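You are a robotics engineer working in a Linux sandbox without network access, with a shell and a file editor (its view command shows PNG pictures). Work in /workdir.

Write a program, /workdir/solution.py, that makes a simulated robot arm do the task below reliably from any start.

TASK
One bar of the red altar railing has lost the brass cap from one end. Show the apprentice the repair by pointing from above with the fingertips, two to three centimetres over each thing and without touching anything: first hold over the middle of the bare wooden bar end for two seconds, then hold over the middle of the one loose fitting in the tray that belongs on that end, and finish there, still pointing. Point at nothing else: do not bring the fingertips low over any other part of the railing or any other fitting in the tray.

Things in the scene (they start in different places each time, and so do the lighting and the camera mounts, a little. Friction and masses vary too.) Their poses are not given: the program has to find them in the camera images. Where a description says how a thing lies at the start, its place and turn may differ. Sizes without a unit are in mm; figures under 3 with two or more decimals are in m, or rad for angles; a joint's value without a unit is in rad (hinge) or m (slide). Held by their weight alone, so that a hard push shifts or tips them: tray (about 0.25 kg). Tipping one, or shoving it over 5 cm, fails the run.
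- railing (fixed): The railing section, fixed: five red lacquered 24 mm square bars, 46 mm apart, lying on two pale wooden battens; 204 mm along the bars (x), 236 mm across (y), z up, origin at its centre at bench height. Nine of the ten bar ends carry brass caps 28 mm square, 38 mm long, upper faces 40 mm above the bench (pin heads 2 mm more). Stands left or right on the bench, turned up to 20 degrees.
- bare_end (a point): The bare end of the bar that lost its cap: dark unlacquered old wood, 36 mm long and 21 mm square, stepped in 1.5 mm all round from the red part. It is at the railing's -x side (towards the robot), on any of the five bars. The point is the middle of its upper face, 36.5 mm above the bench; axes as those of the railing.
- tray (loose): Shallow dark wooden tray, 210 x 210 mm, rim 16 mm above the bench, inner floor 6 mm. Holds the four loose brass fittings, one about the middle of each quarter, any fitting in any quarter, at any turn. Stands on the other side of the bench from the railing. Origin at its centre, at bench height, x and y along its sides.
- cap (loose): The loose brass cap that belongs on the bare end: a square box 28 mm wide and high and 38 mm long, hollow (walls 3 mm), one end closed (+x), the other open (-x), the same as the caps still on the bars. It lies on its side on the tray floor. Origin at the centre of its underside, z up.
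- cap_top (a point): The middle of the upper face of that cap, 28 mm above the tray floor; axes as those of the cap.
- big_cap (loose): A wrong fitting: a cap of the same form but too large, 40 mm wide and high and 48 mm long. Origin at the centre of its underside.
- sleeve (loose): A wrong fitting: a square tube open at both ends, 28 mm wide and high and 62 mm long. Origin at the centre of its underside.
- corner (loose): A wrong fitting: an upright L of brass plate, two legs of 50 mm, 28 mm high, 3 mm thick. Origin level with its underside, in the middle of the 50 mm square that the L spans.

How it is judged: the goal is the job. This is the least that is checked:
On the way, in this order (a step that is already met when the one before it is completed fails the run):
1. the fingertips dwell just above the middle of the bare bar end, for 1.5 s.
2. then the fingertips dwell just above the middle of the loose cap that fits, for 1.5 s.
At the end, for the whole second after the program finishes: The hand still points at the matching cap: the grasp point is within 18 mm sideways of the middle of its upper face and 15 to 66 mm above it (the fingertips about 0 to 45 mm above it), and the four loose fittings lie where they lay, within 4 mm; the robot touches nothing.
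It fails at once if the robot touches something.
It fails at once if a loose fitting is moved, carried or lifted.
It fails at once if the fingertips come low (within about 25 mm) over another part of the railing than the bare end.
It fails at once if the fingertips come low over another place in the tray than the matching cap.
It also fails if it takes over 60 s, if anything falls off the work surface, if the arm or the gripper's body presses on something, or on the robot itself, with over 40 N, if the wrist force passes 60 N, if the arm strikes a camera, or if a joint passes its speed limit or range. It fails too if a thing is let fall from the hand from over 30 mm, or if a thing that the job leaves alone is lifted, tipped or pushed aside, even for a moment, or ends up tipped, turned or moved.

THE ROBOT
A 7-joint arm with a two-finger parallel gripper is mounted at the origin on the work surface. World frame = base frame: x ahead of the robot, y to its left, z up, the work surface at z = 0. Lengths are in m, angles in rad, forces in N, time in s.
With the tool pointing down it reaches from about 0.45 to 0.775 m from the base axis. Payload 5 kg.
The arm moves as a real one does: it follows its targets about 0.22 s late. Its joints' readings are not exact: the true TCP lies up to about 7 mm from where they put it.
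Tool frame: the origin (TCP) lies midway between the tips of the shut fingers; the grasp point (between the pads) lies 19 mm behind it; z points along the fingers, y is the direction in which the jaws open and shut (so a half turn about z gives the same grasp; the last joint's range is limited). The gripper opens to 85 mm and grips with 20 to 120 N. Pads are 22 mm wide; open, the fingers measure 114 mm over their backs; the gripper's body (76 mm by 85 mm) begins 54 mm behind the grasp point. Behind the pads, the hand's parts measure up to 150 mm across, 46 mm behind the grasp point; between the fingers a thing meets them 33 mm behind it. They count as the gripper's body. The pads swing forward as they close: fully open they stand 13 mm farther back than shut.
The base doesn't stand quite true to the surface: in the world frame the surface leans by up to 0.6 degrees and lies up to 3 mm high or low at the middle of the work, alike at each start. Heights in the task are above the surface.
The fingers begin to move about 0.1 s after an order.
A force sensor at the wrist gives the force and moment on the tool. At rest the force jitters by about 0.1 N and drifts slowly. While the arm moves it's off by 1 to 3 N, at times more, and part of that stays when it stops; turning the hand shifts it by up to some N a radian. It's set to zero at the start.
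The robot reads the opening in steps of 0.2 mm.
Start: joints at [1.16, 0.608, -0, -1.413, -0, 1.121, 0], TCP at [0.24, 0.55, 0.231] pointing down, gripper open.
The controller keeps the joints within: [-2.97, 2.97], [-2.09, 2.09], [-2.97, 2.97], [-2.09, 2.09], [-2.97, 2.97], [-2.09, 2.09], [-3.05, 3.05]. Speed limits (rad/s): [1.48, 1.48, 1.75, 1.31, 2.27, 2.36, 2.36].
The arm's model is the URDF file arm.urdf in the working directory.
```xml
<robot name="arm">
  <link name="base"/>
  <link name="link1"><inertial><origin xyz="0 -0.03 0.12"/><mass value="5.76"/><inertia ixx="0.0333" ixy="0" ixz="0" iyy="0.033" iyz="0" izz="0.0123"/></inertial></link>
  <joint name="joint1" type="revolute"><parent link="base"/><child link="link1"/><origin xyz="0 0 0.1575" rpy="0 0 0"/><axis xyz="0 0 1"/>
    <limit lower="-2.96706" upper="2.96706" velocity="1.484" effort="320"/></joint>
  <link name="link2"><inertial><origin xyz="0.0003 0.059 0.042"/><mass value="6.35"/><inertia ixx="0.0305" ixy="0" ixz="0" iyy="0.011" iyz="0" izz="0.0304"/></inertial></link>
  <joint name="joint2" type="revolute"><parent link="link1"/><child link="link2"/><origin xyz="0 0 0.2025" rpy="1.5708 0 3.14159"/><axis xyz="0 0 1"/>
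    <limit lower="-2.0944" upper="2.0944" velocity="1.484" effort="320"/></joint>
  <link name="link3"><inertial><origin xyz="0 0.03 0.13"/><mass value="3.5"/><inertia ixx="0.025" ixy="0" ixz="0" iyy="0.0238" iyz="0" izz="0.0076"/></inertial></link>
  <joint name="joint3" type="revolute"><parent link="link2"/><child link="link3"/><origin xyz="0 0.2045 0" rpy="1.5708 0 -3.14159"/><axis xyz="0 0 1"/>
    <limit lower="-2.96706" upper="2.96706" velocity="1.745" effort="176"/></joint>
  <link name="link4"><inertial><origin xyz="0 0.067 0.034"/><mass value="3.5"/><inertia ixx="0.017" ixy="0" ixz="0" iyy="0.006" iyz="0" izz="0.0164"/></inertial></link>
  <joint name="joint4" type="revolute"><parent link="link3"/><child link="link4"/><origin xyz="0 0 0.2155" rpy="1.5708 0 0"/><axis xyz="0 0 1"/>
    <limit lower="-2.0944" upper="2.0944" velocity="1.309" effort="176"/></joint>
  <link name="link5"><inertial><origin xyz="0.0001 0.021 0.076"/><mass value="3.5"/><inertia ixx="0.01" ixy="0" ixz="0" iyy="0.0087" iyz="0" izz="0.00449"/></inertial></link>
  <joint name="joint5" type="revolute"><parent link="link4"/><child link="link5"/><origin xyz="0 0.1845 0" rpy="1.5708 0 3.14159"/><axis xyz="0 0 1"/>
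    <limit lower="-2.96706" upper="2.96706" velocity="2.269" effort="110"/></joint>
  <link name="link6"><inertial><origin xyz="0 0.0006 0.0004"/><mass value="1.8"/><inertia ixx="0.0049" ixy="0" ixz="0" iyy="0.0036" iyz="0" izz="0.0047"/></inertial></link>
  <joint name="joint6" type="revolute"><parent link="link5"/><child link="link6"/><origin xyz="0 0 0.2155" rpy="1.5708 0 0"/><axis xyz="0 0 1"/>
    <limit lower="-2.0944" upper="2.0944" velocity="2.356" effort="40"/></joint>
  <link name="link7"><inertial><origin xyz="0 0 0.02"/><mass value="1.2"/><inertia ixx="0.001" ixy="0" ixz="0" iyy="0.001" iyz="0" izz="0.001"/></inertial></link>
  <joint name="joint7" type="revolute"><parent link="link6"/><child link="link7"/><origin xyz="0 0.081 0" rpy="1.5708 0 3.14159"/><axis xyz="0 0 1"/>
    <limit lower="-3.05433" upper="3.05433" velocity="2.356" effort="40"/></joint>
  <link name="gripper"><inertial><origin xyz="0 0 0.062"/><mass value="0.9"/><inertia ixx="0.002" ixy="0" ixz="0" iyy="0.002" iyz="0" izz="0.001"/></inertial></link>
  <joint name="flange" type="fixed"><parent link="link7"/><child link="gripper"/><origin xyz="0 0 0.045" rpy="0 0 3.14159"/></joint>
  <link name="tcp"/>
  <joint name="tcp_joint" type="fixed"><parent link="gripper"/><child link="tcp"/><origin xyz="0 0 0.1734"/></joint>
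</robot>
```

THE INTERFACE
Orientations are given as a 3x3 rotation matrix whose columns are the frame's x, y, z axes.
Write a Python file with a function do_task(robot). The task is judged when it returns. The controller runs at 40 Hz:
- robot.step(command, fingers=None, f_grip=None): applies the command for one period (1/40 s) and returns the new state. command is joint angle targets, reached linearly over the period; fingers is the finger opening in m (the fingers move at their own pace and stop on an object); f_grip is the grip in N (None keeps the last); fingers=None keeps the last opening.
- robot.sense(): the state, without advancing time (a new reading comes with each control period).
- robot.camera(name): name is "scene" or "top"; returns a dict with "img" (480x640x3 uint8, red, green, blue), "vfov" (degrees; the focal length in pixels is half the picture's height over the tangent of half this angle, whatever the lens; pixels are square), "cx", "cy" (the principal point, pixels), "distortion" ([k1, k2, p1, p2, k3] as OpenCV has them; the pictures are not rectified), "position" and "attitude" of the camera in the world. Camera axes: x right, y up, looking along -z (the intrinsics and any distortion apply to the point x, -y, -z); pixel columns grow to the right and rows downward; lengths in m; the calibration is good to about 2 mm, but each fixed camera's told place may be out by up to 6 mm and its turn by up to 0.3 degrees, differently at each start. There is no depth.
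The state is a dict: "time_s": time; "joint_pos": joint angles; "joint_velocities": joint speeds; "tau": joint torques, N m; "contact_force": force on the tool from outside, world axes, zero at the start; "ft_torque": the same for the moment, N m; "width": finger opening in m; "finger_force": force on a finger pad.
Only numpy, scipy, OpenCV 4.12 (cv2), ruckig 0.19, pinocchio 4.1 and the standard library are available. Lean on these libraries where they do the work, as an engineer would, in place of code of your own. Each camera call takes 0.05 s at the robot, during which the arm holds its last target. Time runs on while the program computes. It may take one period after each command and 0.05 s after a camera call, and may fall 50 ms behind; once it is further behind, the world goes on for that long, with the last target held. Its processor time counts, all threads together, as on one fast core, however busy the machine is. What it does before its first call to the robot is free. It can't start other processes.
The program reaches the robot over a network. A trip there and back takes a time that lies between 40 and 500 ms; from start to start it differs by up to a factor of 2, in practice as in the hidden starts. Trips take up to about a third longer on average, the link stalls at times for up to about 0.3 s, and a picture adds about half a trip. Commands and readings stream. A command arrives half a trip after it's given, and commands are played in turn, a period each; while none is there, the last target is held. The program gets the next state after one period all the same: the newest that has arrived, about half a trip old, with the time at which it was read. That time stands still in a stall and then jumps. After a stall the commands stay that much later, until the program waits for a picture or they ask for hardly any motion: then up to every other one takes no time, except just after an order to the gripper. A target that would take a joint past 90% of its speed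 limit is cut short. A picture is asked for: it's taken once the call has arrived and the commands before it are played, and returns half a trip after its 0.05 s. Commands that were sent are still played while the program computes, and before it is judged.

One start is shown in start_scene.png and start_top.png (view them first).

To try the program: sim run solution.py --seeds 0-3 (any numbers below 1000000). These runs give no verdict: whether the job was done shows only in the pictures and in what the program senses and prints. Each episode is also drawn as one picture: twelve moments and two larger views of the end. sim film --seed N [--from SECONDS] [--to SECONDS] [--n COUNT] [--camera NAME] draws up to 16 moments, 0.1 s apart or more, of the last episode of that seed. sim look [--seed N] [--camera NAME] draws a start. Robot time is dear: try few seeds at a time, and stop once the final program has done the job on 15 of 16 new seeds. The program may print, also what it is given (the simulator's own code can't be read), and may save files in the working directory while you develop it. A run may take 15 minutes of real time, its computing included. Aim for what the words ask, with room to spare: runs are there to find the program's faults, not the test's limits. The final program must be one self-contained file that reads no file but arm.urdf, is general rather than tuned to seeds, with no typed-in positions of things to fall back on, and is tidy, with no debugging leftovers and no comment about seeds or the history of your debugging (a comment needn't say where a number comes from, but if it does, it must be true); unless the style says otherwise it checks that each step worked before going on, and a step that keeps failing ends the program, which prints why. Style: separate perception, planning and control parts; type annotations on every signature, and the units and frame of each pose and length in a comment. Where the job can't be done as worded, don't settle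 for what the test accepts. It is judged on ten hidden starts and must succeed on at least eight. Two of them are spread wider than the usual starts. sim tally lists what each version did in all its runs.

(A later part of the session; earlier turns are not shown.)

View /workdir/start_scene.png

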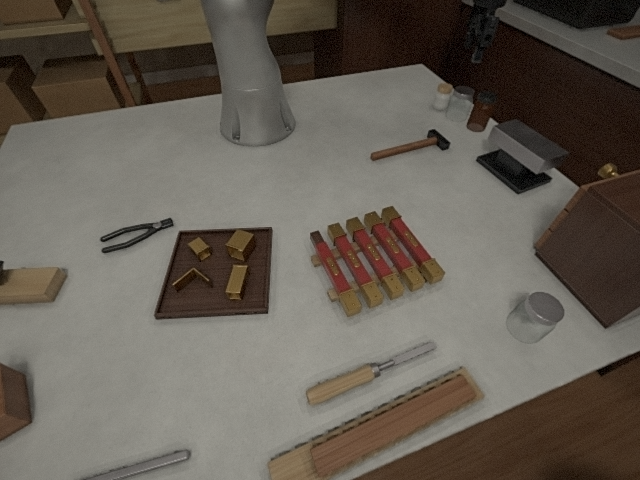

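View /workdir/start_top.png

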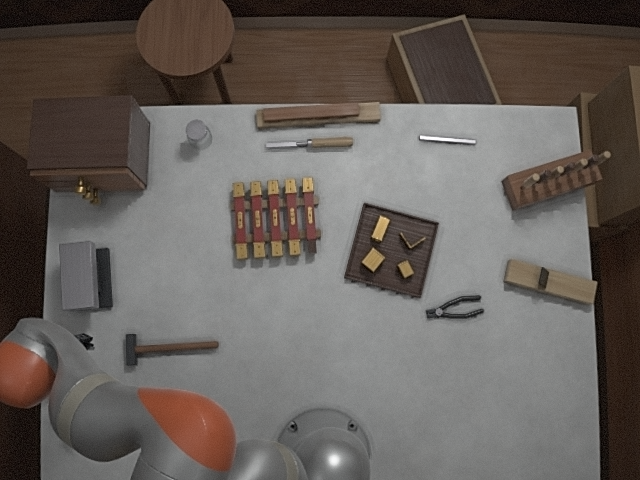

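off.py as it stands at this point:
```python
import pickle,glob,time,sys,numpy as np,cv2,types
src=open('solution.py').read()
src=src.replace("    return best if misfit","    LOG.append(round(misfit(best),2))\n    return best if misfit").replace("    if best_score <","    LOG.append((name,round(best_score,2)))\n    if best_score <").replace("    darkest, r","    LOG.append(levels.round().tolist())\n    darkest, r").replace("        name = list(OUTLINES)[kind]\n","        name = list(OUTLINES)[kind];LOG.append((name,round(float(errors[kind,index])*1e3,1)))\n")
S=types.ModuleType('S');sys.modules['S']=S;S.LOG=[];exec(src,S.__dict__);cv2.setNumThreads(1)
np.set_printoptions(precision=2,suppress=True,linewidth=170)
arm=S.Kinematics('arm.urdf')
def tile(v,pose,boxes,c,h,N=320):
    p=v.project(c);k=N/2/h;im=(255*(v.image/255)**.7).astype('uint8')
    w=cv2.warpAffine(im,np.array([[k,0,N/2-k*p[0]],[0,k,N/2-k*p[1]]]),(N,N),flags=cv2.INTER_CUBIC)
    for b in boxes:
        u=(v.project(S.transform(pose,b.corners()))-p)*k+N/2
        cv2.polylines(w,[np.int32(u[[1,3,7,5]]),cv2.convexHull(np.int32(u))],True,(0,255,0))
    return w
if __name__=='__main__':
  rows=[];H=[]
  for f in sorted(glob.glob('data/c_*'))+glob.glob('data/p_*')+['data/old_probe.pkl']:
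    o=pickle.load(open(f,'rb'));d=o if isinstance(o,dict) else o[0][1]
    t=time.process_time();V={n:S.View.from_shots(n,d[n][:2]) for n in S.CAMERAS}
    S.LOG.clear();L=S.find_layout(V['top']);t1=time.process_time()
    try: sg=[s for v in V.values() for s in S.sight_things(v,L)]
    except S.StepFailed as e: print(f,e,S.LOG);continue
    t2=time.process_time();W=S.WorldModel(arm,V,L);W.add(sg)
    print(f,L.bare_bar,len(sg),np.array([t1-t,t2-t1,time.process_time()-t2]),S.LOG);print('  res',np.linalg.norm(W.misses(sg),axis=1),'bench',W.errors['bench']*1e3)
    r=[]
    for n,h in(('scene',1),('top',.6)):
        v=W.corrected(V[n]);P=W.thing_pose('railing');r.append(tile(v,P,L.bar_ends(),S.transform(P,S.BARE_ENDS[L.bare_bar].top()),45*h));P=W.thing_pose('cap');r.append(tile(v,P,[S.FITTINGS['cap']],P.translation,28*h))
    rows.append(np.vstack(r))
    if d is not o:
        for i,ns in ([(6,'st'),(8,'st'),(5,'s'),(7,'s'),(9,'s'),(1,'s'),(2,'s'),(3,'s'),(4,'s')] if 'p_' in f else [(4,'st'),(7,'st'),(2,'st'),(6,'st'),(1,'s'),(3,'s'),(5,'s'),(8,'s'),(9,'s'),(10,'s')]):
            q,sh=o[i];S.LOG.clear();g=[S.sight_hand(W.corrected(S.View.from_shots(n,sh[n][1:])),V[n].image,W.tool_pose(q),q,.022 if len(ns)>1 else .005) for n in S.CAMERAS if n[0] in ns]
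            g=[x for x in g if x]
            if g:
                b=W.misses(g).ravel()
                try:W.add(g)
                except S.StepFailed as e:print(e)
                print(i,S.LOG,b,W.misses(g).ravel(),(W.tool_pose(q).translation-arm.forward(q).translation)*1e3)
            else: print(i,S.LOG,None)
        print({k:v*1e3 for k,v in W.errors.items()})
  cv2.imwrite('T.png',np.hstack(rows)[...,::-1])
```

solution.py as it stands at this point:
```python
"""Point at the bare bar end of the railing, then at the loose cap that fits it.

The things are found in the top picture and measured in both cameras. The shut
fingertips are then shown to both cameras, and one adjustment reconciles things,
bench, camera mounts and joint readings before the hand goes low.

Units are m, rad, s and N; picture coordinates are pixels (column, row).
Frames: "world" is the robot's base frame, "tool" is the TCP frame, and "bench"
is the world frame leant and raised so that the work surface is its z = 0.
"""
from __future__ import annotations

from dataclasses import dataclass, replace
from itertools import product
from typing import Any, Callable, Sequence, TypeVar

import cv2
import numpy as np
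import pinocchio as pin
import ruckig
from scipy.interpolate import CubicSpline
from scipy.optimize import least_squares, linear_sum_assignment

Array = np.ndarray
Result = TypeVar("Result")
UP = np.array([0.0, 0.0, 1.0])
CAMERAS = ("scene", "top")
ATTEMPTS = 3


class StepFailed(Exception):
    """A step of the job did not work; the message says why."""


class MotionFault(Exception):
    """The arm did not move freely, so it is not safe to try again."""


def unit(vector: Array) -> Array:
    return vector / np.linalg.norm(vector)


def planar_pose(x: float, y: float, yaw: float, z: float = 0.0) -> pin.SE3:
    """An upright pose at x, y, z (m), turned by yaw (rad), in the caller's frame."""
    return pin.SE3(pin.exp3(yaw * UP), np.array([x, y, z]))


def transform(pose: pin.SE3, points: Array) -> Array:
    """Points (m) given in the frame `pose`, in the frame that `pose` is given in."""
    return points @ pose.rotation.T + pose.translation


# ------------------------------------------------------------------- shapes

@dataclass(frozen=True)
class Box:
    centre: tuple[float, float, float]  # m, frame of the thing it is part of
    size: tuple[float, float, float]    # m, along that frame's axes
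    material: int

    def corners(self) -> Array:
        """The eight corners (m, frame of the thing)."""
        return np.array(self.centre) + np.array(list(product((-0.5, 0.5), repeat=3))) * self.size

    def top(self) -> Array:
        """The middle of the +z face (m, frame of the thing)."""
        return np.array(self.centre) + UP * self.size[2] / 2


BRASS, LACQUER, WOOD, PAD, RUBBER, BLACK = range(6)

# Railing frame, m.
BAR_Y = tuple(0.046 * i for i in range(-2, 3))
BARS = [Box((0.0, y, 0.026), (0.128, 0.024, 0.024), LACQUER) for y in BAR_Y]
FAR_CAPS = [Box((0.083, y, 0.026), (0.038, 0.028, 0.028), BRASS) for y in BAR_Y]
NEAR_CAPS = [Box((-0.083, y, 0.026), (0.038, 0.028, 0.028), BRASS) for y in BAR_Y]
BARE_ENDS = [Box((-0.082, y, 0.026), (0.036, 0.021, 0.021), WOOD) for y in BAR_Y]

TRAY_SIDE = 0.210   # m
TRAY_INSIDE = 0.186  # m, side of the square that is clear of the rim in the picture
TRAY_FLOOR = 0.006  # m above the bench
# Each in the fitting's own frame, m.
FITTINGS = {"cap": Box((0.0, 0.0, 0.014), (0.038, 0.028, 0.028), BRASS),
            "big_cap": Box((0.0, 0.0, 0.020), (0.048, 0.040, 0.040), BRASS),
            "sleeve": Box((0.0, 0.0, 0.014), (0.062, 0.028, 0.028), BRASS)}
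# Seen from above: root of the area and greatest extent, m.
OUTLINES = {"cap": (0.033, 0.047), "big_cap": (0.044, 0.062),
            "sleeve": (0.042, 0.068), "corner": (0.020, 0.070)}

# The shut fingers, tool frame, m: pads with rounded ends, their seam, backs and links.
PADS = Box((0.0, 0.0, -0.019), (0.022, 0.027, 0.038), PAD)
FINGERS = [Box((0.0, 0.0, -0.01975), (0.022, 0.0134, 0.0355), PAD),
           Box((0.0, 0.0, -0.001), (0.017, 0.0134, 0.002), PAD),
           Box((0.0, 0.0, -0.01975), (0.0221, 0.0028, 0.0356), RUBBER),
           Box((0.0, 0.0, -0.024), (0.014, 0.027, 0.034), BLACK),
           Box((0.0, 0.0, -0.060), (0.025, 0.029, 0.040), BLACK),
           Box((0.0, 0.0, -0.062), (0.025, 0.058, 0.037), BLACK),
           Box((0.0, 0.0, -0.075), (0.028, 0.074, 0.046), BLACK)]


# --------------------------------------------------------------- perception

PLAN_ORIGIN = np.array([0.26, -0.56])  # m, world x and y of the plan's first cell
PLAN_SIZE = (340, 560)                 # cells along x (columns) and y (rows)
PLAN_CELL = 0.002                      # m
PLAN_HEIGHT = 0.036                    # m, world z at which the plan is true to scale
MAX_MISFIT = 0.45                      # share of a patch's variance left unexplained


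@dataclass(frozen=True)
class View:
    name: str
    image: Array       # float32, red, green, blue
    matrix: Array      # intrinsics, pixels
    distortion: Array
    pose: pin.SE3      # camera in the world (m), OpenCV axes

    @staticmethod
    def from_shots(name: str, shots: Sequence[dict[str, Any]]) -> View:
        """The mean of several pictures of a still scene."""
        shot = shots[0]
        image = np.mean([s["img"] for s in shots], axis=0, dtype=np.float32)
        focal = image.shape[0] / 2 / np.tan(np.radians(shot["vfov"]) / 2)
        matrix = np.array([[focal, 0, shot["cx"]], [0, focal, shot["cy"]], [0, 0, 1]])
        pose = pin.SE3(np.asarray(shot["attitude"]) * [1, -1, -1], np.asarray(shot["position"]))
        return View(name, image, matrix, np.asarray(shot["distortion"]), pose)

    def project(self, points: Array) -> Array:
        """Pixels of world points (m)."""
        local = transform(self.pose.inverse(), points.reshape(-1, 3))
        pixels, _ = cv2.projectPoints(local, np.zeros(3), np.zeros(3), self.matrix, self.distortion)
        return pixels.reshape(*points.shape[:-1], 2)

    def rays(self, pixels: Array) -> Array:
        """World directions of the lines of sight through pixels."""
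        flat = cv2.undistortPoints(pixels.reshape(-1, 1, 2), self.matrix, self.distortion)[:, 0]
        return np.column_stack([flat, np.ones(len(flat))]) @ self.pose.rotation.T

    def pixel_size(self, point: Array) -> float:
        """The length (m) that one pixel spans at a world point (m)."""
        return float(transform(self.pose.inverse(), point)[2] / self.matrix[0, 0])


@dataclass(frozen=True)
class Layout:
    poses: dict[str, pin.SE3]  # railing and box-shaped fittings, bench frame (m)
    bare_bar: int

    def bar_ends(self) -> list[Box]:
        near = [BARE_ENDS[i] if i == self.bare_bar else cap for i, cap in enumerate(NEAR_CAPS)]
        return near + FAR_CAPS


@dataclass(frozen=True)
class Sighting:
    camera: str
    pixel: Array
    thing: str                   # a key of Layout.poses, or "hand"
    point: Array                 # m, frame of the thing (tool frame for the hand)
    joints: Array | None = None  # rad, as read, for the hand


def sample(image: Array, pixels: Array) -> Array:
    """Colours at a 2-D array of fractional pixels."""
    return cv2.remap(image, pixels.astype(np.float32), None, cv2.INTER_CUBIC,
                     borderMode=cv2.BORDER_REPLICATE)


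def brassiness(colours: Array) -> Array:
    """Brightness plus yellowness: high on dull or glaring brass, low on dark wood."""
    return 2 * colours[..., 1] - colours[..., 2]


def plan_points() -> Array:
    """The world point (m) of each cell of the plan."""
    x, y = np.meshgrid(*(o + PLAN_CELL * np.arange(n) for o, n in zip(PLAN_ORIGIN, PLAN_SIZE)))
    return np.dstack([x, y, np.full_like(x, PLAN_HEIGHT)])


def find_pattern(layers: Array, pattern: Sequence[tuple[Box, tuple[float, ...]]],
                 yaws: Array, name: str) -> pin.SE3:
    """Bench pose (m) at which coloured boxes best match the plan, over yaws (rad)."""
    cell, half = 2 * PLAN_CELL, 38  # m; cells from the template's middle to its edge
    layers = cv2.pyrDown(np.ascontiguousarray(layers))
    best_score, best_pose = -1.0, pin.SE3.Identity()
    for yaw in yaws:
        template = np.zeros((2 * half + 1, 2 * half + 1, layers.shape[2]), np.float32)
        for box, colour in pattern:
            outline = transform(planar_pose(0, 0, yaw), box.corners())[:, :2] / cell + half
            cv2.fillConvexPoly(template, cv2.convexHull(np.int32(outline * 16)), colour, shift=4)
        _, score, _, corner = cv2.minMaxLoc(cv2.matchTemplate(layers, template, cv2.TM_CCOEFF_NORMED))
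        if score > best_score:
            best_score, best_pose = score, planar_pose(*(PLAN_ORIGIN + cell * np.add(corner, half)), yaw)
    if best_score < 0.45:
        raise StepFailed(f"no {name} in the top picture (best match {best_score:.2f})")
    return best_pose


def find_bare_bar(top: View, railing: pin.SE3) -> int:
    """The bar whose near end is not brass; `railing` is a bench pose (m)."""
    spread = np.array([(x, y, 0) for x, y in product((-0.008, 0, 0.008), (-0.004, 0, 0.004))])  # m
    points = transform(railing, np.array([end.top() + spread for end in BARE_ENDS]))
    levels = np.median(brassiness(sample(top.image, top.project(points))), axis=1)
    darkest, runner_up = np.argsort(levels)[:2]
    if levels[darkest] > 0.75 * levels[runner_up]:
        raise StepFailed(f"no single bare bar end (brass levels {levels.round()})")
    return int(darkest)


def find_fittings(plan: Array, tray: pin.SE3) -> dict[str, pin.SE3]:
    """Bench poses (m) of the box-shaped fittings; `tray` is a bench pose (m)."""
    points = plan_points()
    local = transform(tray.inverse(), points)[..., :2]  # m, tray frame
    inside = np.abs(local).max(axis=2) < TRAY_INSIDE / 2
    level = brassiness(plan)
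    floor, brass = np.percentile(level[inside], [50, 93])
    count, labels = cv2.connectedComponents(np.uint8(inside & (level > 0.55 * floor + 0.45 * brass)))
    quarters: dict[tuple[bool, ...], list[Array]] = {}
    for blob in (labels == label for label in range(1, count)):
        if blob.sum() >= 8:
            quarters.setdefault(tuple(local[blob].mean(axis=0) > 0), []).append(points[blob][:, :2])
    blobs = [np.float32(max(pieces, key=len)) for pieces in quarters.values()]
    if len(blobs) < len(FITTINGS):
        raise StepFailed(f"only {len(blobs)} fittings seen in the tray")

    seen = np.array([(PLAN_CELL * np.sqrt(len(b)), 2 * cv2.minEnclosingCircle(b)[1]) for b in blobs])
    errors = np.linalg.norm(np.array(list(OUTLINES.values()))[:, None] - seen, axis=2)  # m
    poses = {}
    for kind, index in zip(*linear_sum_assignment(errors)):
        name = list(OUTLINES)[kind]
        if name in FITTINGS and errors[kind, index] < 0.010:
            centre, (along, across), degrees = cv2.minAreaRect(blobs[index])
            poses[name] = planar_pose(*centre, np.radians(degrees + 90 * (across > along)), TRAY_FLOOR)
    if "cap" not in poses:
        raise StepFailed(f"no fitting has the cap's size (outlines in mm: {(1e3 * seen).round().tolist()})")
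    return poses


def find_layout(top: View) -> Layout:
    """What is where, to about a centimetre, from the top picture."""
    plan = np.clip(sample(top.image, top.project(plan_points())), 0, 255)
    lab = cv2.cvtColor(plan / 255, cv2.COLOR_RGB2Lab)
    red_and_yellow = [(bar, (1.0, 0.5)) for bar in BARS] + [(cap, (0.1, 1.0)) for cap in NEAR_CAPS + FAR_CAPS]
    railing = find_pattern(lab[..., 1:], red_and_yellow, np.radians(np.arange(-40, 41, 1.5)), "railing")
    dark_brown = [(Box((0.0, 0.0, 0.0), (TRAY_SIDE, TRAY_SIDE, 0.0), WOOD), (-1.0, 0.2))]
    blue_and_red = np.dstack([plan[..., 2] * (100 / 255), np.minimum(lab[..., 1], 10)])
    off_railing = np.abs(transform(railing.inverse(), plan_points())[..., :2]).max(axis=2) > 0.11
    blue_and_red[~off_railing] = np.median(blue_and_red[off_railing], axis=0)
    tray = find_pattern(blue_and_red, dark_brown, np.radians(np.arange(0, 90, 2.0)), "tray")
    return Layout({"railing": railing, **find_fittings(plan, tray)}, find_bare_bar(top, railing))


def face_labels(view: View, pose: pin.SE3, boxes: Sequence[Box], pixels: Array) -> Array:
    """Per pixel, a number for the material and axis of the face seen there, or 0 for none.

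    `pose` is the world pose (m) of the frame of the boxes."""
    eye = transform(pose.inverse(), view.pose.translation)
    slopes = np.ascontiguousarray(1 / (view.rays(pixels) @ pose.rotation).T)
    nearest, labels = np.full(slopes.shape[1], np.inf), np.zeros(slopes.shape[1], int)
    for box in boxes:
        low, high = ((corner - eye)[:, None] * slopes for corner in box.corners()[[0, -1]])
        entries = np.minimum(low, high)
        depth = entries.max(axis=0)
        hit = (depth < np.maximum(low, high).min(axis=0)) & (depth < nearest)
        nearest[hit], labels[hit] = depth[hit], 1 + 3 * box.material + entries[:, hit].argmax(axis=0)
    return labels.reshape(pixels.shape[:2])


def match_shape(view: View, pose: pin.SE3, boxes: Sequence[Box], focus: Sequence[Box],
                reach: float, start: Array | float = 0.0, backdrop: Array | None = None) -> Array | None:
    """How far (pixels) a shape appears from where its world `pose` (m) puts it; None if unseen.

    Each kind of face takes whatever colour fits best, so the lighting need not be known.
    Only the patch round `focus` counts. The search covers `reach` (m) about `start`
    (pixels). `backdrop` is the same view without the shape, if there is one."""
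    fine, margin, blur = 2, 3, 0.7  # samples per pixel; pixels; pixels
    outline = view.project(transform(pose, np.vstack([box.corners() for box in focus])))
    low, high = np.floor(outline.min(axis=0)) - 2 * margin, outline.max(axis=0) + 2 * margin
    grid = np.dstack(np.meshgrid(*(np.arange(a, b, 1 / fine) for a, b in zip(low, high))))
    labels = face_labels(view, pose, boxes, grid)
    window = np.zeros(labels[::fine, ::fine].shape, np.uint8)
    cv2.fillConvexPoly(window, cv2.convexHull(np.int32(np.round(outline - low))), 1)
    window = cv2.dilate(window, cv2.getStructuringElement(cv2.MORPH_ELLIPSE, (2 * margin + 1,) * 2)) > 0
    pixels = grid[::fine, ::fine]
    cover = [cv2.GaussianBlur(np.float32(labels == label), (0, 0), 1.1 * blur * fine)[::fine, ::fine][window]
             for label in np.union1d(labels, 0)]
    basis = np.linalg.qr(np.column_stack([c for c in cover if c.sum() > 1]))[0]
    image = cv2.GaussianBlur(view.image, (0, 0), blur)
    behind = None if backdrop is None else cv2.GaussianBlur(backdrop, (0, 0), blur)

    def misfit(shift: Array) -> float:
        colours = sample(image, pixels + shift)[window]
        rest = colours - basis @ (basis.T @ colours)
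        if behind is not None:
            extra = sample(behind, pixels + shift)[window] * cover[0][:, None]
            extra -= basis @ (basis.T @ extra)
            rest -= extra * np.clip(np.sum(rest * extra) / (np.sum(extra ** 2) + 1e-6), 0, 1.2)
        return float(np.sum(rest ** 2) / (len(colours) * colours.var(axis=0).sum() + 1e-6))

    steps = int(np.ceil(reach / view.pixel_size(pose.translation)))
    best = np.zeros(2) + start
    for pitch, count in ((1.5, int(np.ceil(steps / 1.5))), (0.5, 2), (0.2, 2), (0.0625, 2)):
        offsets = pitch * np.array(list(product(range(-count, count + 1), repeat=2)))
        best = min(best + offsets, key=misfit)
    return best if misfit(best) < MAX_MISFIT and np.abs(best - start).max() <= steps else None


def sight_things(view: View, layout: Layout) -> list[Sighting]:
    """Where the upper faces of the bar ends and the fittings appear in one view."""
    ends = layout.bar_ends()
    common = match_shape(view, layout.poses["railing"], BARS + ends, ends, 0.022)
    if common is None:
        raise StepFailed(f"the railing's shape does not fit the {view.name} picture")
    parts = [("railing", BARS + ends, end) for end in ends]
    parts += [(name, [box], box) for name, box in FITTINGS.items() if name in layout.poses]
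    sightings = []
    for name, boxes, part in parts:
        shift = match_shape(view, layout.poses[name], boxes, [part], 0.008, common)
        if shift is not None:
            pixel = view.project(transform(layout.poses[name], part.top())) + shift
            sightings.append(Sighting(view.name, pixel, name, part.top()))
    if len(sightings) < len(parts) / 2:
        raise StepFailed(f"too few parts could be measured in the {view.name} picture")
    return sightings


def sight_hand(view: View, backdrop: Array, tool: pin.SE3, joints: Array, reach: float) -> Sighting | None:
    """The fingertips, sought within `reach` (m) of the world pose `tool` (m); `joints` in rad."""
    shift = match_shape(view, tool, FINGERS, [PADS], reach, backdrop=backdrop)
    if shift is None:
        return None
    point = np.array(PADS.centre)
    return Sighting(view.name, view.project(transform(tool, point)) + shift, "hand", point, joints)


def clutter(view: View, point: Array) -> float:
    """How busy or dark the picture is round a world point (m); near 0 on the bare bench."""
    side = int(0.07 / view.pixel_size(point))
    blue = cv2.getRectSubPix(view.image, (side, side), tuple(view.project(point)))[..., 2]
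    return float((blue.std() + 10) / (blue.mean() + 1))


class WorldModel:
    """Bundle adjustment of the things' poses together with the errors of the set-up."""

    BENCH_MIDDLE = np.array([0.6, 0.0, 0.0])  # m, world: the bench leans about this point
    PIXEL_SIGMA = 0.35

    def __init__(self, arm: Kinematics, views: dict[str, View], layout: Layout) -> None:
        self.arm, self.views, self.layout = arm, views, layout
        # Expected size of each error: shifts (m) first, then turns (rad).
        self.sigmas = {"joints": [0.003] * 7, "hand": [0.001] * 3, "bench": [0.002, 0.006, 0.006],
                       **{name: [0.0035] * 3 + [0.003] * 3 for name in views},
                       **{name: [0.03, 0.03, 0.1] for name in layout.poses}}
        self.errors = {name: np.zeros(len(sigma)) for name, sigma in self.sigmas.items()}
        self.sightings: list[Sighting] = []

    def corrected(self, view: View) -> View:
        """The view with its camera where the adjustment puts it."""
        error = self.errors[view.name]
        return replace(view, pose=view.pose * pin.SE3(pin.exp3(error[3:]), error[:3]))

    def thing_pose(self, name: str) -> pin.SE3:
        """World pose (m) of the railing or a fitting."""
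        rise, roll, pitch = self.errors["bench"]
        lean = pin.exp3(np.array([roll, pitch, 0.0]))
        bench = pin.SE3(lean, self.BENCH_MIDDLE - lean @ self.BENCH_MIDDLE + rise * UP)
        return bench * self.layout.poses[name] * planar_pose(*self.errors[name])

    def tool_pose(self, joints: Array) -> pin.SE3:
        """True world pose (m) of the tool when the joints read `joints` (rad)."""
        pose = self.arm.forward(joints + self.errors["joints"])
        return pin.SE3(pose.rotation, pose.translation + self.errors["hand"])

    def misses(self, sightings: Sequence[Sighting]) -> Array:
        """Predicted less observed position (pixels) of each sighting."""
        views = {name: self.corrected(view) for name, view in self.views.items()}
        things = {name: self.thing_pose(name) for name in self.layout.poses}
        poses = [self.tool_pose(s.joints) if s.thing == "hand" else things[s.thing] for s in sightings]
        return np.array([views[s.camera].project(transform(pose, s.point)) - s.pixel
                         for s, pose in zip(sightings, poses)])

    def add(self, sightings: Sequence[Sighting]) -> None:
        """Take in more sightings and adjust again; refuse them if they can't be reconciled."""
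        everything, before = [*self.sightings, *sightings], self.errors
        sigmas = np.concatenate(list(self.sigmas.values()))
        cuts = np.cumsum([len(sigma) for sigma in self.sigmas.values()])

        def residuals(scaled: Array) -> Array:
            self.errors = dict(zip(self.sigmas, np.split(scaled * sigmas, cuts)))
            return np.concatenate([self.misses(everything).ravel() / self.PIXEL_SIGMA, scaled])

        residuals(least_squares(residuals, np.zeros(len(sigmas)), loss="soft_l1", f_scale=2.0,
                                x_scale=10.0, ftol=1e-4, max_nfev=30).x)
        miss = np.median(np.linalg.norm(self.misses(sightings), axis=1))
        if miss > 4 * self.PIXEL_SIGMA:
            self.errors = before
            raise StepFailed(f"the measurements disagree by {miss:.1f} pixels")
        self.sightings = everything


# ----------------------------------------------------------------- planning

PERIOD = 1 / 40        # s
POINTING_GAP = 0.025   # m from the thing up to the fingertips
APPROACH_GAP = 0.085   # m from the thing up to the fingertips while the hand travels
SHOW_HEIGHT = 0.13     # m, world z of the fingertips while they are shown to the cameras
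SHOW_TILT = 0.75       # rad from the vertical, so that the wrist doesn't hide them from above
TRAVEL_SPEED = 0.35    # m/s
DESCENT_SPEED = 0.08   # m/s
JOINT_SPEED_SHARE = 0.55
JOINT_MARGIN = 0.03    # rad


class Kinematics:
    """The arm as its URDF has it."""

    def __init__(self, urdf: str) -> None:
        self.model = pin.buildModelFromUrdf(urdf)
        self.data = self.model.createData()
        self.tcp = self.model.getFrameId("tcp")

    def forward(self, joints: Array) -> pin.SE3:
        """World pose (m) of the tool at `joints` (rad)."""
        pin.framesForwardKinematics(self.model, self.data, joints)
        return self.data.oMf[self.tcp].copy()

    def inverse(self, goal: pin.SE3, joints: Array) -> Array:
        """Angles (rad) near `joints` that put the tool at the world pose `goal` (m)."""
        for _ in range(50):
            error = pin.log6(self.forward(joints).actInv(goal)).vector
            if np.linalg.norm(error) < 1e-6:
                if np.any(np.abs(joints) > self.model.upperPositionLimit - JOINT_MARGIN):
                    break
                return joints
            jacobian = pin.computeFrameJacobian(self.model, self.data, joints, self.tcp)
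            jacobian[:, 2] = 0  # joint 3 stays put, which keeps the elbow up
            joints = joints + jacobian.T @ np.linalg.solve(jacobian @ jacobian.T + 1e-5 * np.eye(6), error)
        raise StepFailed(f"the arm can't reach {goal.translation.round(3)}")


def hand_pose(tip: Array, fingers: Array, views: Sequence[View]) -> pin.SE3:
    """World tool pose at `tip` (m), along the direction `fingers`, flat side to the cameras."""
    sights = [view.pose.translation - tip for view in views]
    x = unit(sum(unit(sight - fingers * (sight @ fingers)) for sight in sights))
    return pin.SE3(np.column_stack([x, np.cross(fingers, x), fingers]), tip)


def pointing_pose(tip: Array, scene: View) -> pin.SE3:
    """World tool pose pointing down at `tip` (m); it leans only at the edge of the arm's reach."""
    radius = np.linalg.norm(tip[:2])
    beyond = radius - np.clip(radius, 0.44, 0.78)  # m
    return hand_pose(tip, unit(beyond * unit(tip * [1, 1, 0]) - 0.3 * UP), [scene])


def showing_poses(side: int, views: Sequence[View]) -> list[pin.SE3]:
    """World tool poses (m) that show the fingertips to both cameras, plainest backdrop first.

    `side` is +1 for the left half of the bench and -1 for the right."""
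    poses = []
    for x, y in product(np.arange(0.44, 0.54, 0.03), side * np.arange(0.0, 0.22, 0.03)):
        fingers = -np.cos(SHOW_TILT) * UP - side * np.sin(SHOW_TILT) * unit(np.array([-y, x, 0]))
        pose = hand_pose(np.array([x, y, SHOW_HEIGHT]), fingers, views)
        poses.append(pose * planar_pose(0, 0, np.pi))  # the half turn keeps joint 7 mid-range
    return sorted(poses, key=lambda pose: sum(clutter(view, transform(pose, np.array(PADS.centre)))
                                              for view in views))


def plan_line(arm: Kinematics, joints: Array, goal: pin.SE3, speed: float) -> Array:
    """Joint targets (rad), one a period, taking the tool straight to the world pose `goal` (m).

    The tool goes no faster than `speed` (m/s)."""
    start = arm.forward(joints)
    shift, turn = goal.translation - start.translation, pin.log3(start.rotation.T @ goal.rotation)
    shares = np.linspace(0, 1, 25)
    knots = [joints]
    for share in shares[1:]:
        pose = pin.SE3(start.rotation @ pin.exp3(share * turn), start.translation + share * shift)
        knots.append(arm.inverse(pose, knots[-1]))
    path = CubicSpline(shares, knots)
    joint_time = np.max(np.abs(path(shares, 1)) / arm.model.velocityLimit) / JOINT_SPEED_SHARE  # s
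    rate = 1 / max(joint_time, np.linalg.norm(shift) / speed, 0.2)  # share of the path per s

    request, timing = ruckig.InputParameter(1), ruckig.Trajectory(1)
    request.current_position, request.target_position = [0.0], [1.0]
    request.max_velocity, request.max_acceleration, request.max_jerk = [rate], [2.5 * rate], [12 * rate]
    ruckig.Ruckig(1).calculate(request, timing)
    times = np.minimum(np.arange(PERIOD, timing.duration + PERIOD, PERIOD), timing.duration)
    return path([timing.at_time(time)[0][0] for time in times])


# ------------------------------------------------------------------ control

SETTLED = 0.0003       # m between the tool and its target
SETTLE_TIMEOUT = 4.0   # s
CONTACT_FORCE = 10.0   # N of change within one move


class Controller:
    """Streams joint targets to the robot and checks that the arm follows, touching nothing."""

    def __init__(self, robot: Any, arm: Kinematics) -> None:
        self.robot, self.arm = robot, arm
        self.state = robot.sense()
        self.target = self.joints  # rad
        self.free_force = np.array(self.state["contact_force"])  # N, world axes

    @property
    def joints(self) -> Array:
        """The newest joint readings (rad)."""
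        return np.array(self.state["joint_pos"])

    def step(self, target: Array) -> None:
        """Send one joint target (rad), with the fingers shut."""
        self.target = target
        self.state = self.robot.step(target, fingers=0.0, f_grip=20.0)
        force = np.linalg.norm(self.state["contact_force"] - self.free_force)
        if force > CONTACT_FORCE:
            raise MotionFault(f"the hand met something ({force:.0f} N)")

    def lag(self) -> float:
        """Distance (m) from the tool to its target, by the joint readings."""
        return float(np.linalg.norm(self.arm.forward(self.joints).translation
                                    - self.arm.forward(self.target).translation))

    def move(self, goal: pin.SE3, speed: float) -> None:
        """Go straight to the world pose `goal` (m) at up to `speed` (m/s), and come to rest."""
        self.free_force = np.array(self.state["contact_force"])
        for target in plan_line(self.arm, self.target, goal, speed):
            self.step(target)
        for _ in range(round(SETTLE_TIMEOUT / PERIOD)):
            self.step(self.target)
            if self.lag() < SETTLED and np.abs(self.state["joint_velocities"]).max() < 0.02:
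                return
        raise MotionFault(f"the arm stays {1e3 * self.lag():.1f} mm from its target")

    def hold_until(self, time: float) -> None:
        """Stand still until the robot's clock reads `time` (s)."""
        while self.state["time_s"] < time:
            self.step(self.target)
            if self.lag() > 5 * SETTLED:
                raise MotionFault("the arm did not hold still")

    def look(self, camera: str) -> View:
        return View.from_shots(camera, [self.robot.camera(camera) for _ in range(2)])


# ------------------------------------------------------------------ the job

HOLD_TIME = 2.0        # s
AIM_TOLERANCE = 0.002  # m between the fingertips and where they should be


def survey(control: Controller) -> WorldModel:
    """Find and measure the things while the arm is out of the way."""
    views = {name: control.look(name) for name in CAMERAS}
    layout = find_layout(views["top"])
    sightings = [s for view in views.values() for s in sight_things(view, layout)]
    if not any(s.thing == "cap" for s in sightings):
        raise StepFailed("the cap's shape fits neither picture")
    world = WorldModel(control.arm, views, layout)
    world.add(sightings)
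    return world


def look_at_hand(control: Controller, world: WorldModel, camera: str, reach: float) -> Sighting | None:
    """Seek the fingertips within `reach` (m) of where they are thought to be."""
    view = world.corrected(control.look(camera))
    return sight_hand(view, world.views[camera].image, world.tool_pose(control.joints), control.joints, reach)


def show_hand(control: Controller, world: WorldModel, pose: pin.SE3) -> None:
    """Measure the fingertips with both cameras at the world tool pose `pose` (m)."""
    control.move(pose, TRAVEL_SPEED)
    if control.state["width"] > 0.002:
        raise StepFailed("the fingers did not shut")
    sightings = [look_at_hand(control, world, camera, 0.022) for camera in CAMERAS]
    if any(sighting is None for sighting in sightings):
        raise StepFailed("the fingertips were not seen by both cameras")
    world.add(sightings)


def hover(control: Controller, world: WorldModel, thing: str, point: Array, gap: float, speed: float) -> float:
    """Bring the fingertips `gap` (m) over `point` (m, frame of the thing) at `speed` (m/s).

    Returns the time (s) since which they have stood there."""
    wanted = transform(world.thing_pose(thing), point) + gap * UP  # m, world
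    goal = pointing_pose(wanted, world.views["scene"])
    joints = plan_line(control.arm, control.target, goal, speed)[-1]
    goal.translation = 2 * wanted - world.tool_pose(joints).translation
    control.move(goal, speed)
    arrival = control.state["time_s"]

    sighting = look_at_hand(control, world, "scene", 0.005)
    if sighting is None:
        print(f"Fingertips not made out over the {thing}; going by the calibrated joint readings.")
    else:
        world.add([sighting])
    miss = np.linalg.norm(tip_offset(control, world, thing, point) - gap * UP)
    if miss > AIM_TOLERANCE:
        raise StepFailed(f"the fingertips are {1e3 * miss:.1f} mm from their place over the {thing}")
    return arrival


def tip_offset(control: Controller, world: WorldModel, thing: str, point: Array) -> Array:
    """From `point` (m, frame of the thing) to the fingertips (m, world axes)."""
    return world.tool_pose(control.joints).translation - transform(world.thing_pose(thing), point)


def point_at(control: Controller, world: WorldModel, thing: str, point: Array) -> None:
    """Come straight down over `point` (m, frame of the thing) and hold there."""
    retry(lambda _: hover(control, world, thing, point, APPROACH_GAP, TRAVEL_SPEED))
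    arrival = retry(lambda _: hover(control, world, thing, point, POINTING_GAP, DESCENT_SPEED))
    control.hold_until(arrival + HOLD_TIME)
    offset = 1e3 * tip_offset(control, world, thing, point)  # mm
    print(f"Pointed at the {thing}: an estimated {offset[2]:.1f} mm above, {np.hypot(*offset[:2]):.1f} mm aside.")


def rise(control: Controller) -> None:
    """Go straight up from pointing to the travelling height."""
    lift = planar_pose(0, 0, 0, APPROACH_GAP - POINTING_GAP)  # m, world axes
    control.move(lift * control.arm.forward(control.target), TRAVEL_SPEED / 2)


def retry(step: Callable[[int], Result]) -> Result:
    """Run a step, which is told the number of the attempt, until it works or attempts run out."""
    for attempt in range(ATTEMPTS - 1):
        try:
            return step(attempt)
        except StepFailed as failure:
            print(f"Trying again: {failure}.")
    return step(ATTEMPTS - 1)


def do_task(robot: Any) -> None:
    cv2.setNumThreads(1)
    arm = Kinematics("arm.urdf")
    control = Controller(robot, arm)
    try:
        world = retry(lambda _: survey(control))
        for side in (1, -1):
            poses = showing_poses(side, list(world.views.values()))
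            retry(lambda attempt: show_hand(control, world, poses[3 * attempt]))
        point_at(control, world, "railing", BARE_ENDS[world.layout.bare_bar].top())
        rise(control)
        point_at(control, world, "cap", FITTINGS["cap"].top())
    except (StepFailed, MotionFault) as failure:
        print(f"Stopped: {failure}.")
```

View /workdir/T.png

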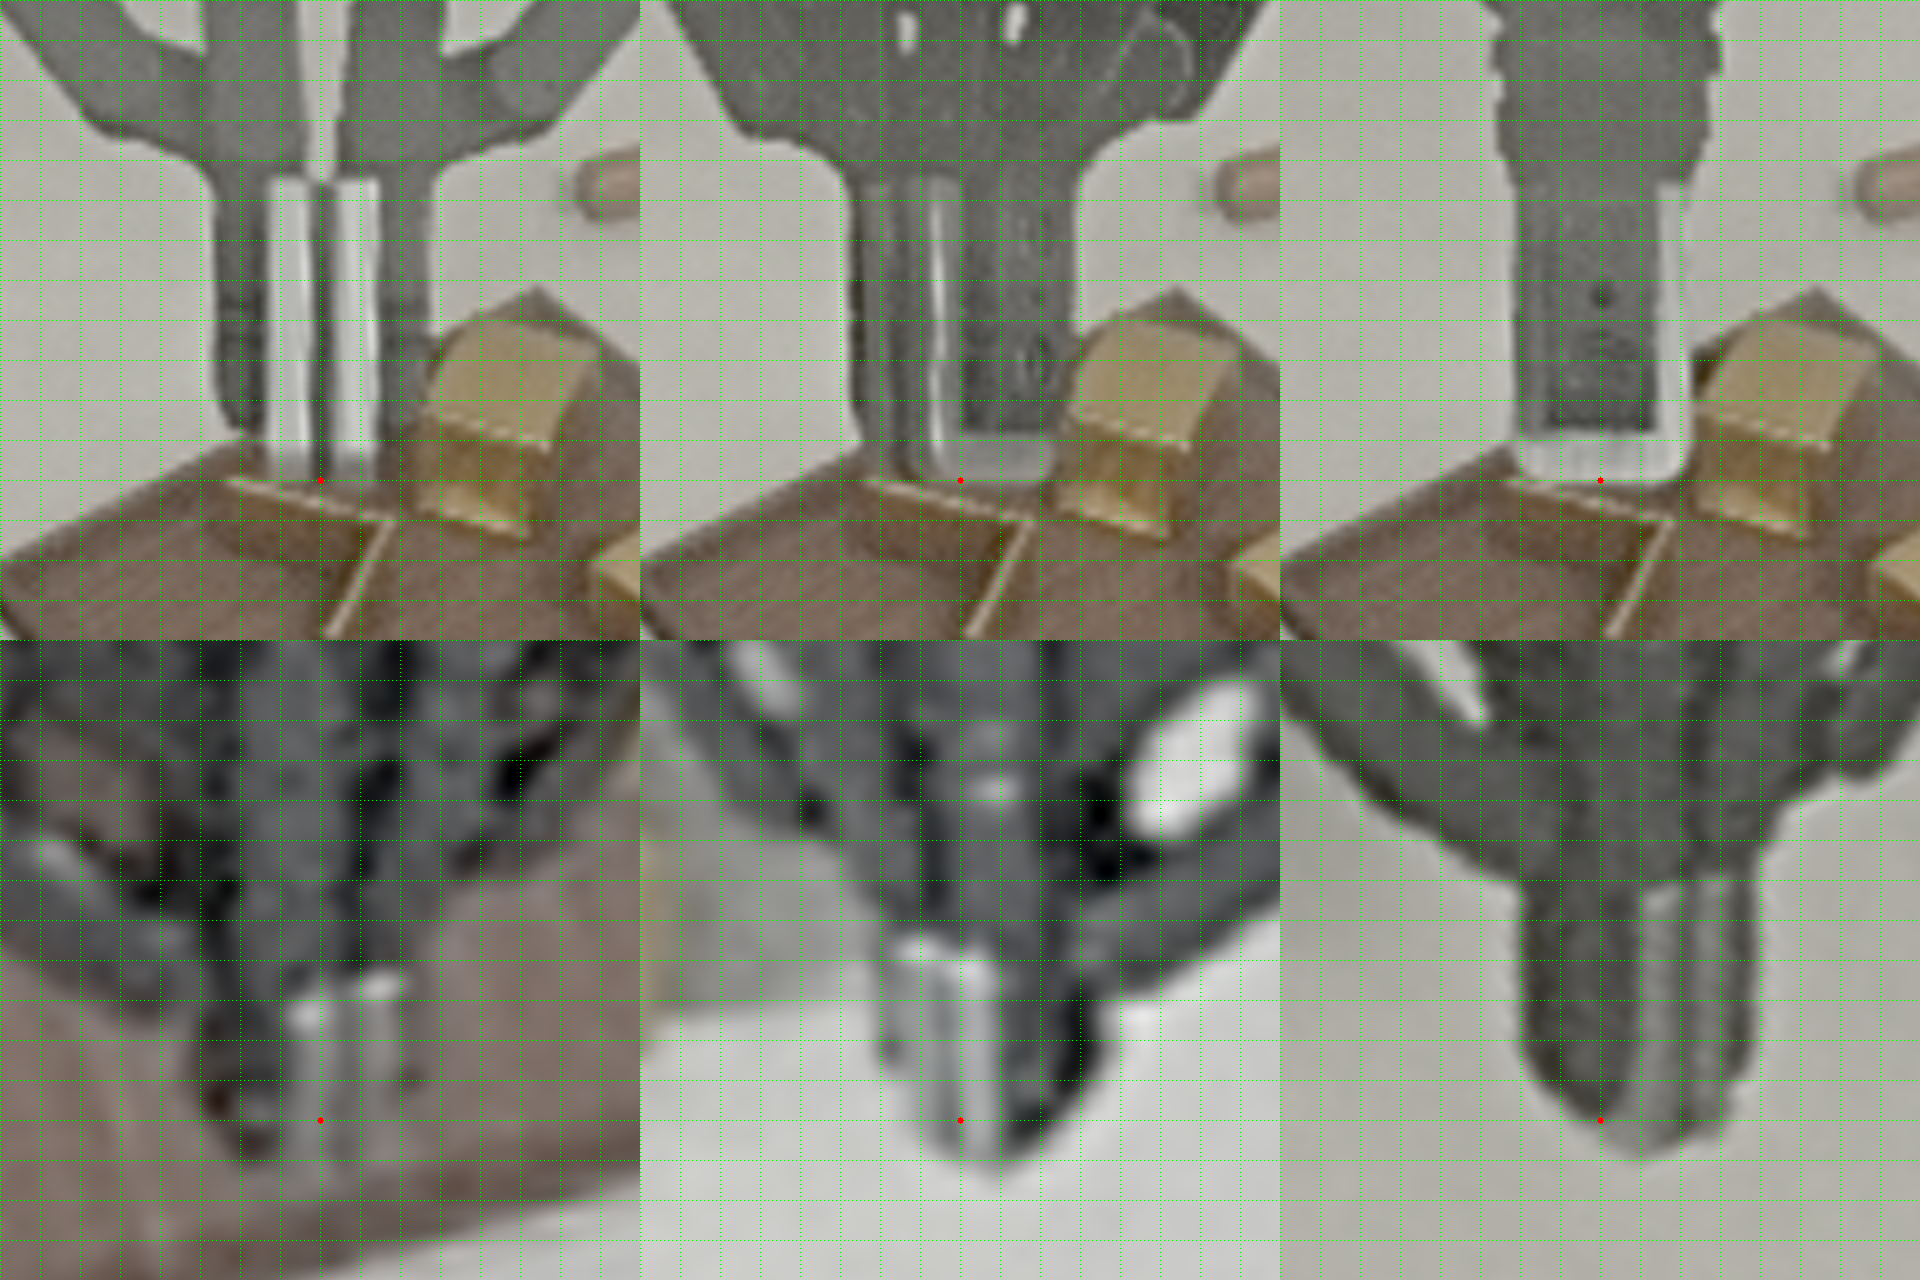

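```bash
cd /workdir; python3 - <<'E'
s=open('solution.py').read()
def R(a,b):
    global s
    assert a in s,a
    s=s.replace(a,b)
R('''    outline = view.project(transform(pose, np.vstack([box.corners() for box in focus])))
    low, high = np.floor(outline.min(axis=0)) - 2 * margin, outline.max(axis=0) + 2 * margin
''','''    outlines = view.project(transform(pose, np.array([box.corners() for box in focus])))
    low, high = np.floor(outlines.min(axis=(0, 1))) - 2 * margin, outlines.max(axis=(0, 1)) + 2 * margin
''')
R('''    cv2.fillConvexPoly(window,''','''    for outline in outlines:
        cv2.fillConvexPoly(window,''')
R('''# Seen from above: root of the area and greatest extent, m.
OUTLINES = {"cap": (0.033, 0.047), "big_cap": (0.044, 0.062),
            "sleeve": (0.042, 0.068), "corner": (0.020, 0.070)}
''','')
R('''    seen = np.array([(PLAN''','''    # Outlines are compared by the root of their area and their greatest extent, m.
    known = np.array([(np.sqrt(np.prod(box.size[:2])), np.hypot(*box.size[:2])) for box in FITTINGS.values()])
    seen = np.array([(PLAN''')
R("np.array(list(OUTLINES.values()))[:, None]","known[:, None]")
R("list(OUTLINES)[kind]","list(FITTINGS)[kind]")
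R("if name in FITTINGS and errors","if errors")
R("cv2.GaussianBlur(view.image, (0, 0), blur)","mute_shadows(view.image, blur)")
R("cv2.GaussianBlur(backdrop, (0, 0), blur)","mute_shadows(backdrop, blur)")
R('def plan_points','''def mute_shadows(image: Array, blur: float) -> Array:
    """The picture smoothed by `blur` (pixels), with brightness weighing less against hue."""
    return cv2.transform(cv2.GaussianBlur(image, (0, 0), blur), np.eye(3) - (1 - BRIGHTNESS_WEIGHT) / 3)


def plan_points''')
R("MAX_MISFIT = 0.45 ","BRIGHTNESS_WEIGHT = 0.35\nMAX_MISFIT = 0.45 ")
open('solution.py','w').write(s)
E
sed -i 's/OUTLINES/FITTINGS/g; s/^np.set_print/if len(sys.argv)>1 and __name__=="__main__":S.BRIGHTNESS_WEIGHT=float(sys.argv[1])\nnp.set_print/' off.py; export OMP_NUM_THREADS=1; python3 off.py 1 | grep -v "^data.*\] \[" | cut -c1-260;  python3 off.py
```

View /workdir/T.png

```text
data/c_256333.pkl the railing's shape does not fit the scene picture [('railing', 0.83), ('tray', 0.93), ('cap', 2.0), ('big_cap', 4.2), ('sleeve', 2.1), [145.0, 145.0, 144.0, 62.0, 144.0], 0.59]
data/c_257364.pkl the railing's shape does not fit the scene picture [('railing', 0.84), ('tray', 0.95), ('cap', 3.1), ('big_cap', 3.4), ('sleeve', 1.8), [72.0, 147.0, 142.0, 136.0, 135.0], 0.66]
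data/c_266350.pkl the railing's shape does not fit the scene picture [('railing', 0.85), ('tray', 0.94), ('cap', 2.1), ('big_cap', 1.7), ('sleeve', 2.0), [142.0, 142.0, 141.0, 139.0, 64.0], 0.73]
data/c_267723.pkl the railing's shape does not fit the scene picture [('railing', 0.84), ('tray', 0.94), ('cap', 1.4), ('big_cap', 1.7), ('sleeve', 1.4), [150.0, 161.0, 168.0, 179.0, 60.0], 0.48]
data/c_273990.pkl the railing's shape does not fit the top picture [('railing', 0.84), ('tray', 0.93), ('cap', 2.2), ('big_cap', 2.5), ('sleeve', 2.8), [173.0, 68.0, 190.0, 211.0, 228.0], 0.27, 0.15, 0.18, 0.19, 0.21, 0.17, 0.07, 0.05, 0.04, 0.05, 0.16, 0.04, 
data/c_280746.pkl the railing's shape does not fit the scene picture [('railing', 0.85), ('tray', 0.95), ('cap', 3.0), ('big_cap', 1.4), ('sleeve', 0.6), [68.0, 143.0, 144.0, 149.0, 152.0], 0.58]
data/p_253245.pkl the railing's shape does not fit the scene picture [('railing', 0.84), ('tray', 0.93), ('cap', 1.1), ('big_cap', 3.1), ('sleeve', 1.3), [156.0, 151.0, 159.0, 74.0, 161.0], 0.54]
data/old_probe.pkl the railing's shape does not fit the scene picture [('railing', 0.84), ('tray', 0.94), ('cap', 2.1), ('big_cap', 1.7), ('sleeve', 1.8), [115.0, 105.0, 59.0, 102.0, 106.0], 0.62]
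data/c_256333.pkl 3 24 [0.94 1.89 0.62] [('railing', 0.83), ('tray', 0.93), ('cap', 2.0), ('big_cap', 4.2), ('sleeve', 2.1), [145.0, 145.0, 144.0, 62.0, 144.0], 0.37, 0.22, 0.21, 0.17, 0.06, 0.1, 0.23, 0.2, 0.2, 0.16, 0.21, 0.05, 0.05, 0.04, 0.39, 0.41, 0.41, 0.37, 0.49, 0.34, 0.28, 0.32, 0.35, 0.25, 0.26, 0.06, 0.05, 0.04]
  res [0.46 0.33 0.15 0.09 0.37 0.36 0.26 0.14 0.18 0.23 0.02 0.06 0.07 1.78 2.67 0.32 0.36 0.72 1.04 0.74 0.15 0.03 0.07 0.1 ] bench [-3.17  6.28 -7.74]
data/c_257364.pkl 0 26 [0.79 1.5  0.57] [('railing', 0.84), ('tray', 0.95), ('cap', 3.1), ('big_cap', 3.4), ('sleeve', 1.8), [72.0, 147.0, 142.0, 136.0, 135.0], 0.41, 0.04, 0.09, 0.13, 0.18, 0.18, 0.36, 0.22, 0.18, 0.21, 0.33, 0.06, 0.05, 0.06, 0.36, 0.25, 0.35, 0.31, 0.32, 0.32, 0.36, 0.22, 0.18, 0.22, 0.25, 0.09, 0.06, 0.07]
  res [0.49 0.31 0.14 0.32 0.14 0.39 0.27 0.37 0.39 5.05 0.18 0.08 0.04 1.23 1.02 1.72 1.6  0.61 0.17 0.59 0.63 0.57 0.69 0.17 0.1  0.04] bench [-1.57  2.67 -6.15]
data/c_266350.pkl the railing's shape does not fit the scene picture [('railing', 0.85), ('tray', 0.94), ('cap', 2.1), ('big_cap', 1.7), ('sleeve', 2.0), [142.0, 142.0, 141.0, 139.0, 64.0], 0.49]
data/c_267723.pkl the railing's shape does not fit the scene picture [('railing', 0.84), ('tray', 0.94), ('cap', 1.4), ('big_cap', 1.7), ('sleeve', 1.4), [150.0, 161.0, 168.0, 179.0, 60.0], 0.51]
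data/c_273990.pkl 1 26 [0.75 1.23 0.59] [('railing', 0.84), ('tray', 0.93), ('cap', 2.2), ('big_cap', 2.5), ('sleeve', 2.8), [173.0, 68.0, 190.0, 211.0, 228.0], 0.23, 0.11, 0.16, 0.15, 0.17, 0.15, 0.08, 0.06, 0.05, 0.06, 0.14, 0.05, 0.04, 0.04, 0.36, 0.25, 0.37, 0.28, 0.36, 0.39, 0.22, 0.23, 0.21, 0.24, 0.39, 0.05, 0.05, 0.04]
  res [0.51 0.22 0.24 0.26 0.2  0.31 0.22 0.22 0.2  0.1  0.23 0.07 0.27 0.3  2.87 0.7  0.78 0.66 0.75 0.48 0.8  0.97 1.35 0.28 0.08 0.33] bench [-0.95  0.68 -1.78]
data/c_280746.pkl the railing's shape does not fit the top picture [('railing', 0.85), ('tray', 0.95), ('cap', 3.0), ('big_cap', 1.4), ('sleeve', 0.6), [68.0, 143.0, 144.0, 149.0, 152.0], 0.44, 0.21, 0.26, 0.26, 0.3, 0.25, 0.31, 0.3, 0.31, 0.29, 0.41, 0.08, 0.07, 0.06, 0.45]
data/p_253245.pkl the railing's shape does not fit the top picture [('railing', 0.84), ('tray', 0.93), ('cap', 1.1), ('big_cap', 3.1), ('sleeve', 1.3), [156.0, 151.0, 159.0, 74.0, 161.0], 0.36, 0.14, 0.18, 0.17, 0.12, 0.22, 0.24, 0.36, 0.37, 0.34, 0.36, 0.05, 0.42, 0.06, 0.46]
data/old_probe.pkl the railing's shape does not fit the scene picture [('railing', 0.84), ('tray', 0.94), ('cap', 2.1), ('big_cap', 1.7), ('sleeve', 1.8), [115.0, 105.0, 59.0, 102.0, 106.0], 0.47]
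Traceback (most recent call last):
  File "/workdir/off.py", line 40, in <module>
    cv2.imwrite('T.png',np.hstack(rows)[...,::-1])
                        ~~~~~~~~~^^^^^^
ValueError: need at least one array to concatenate
```

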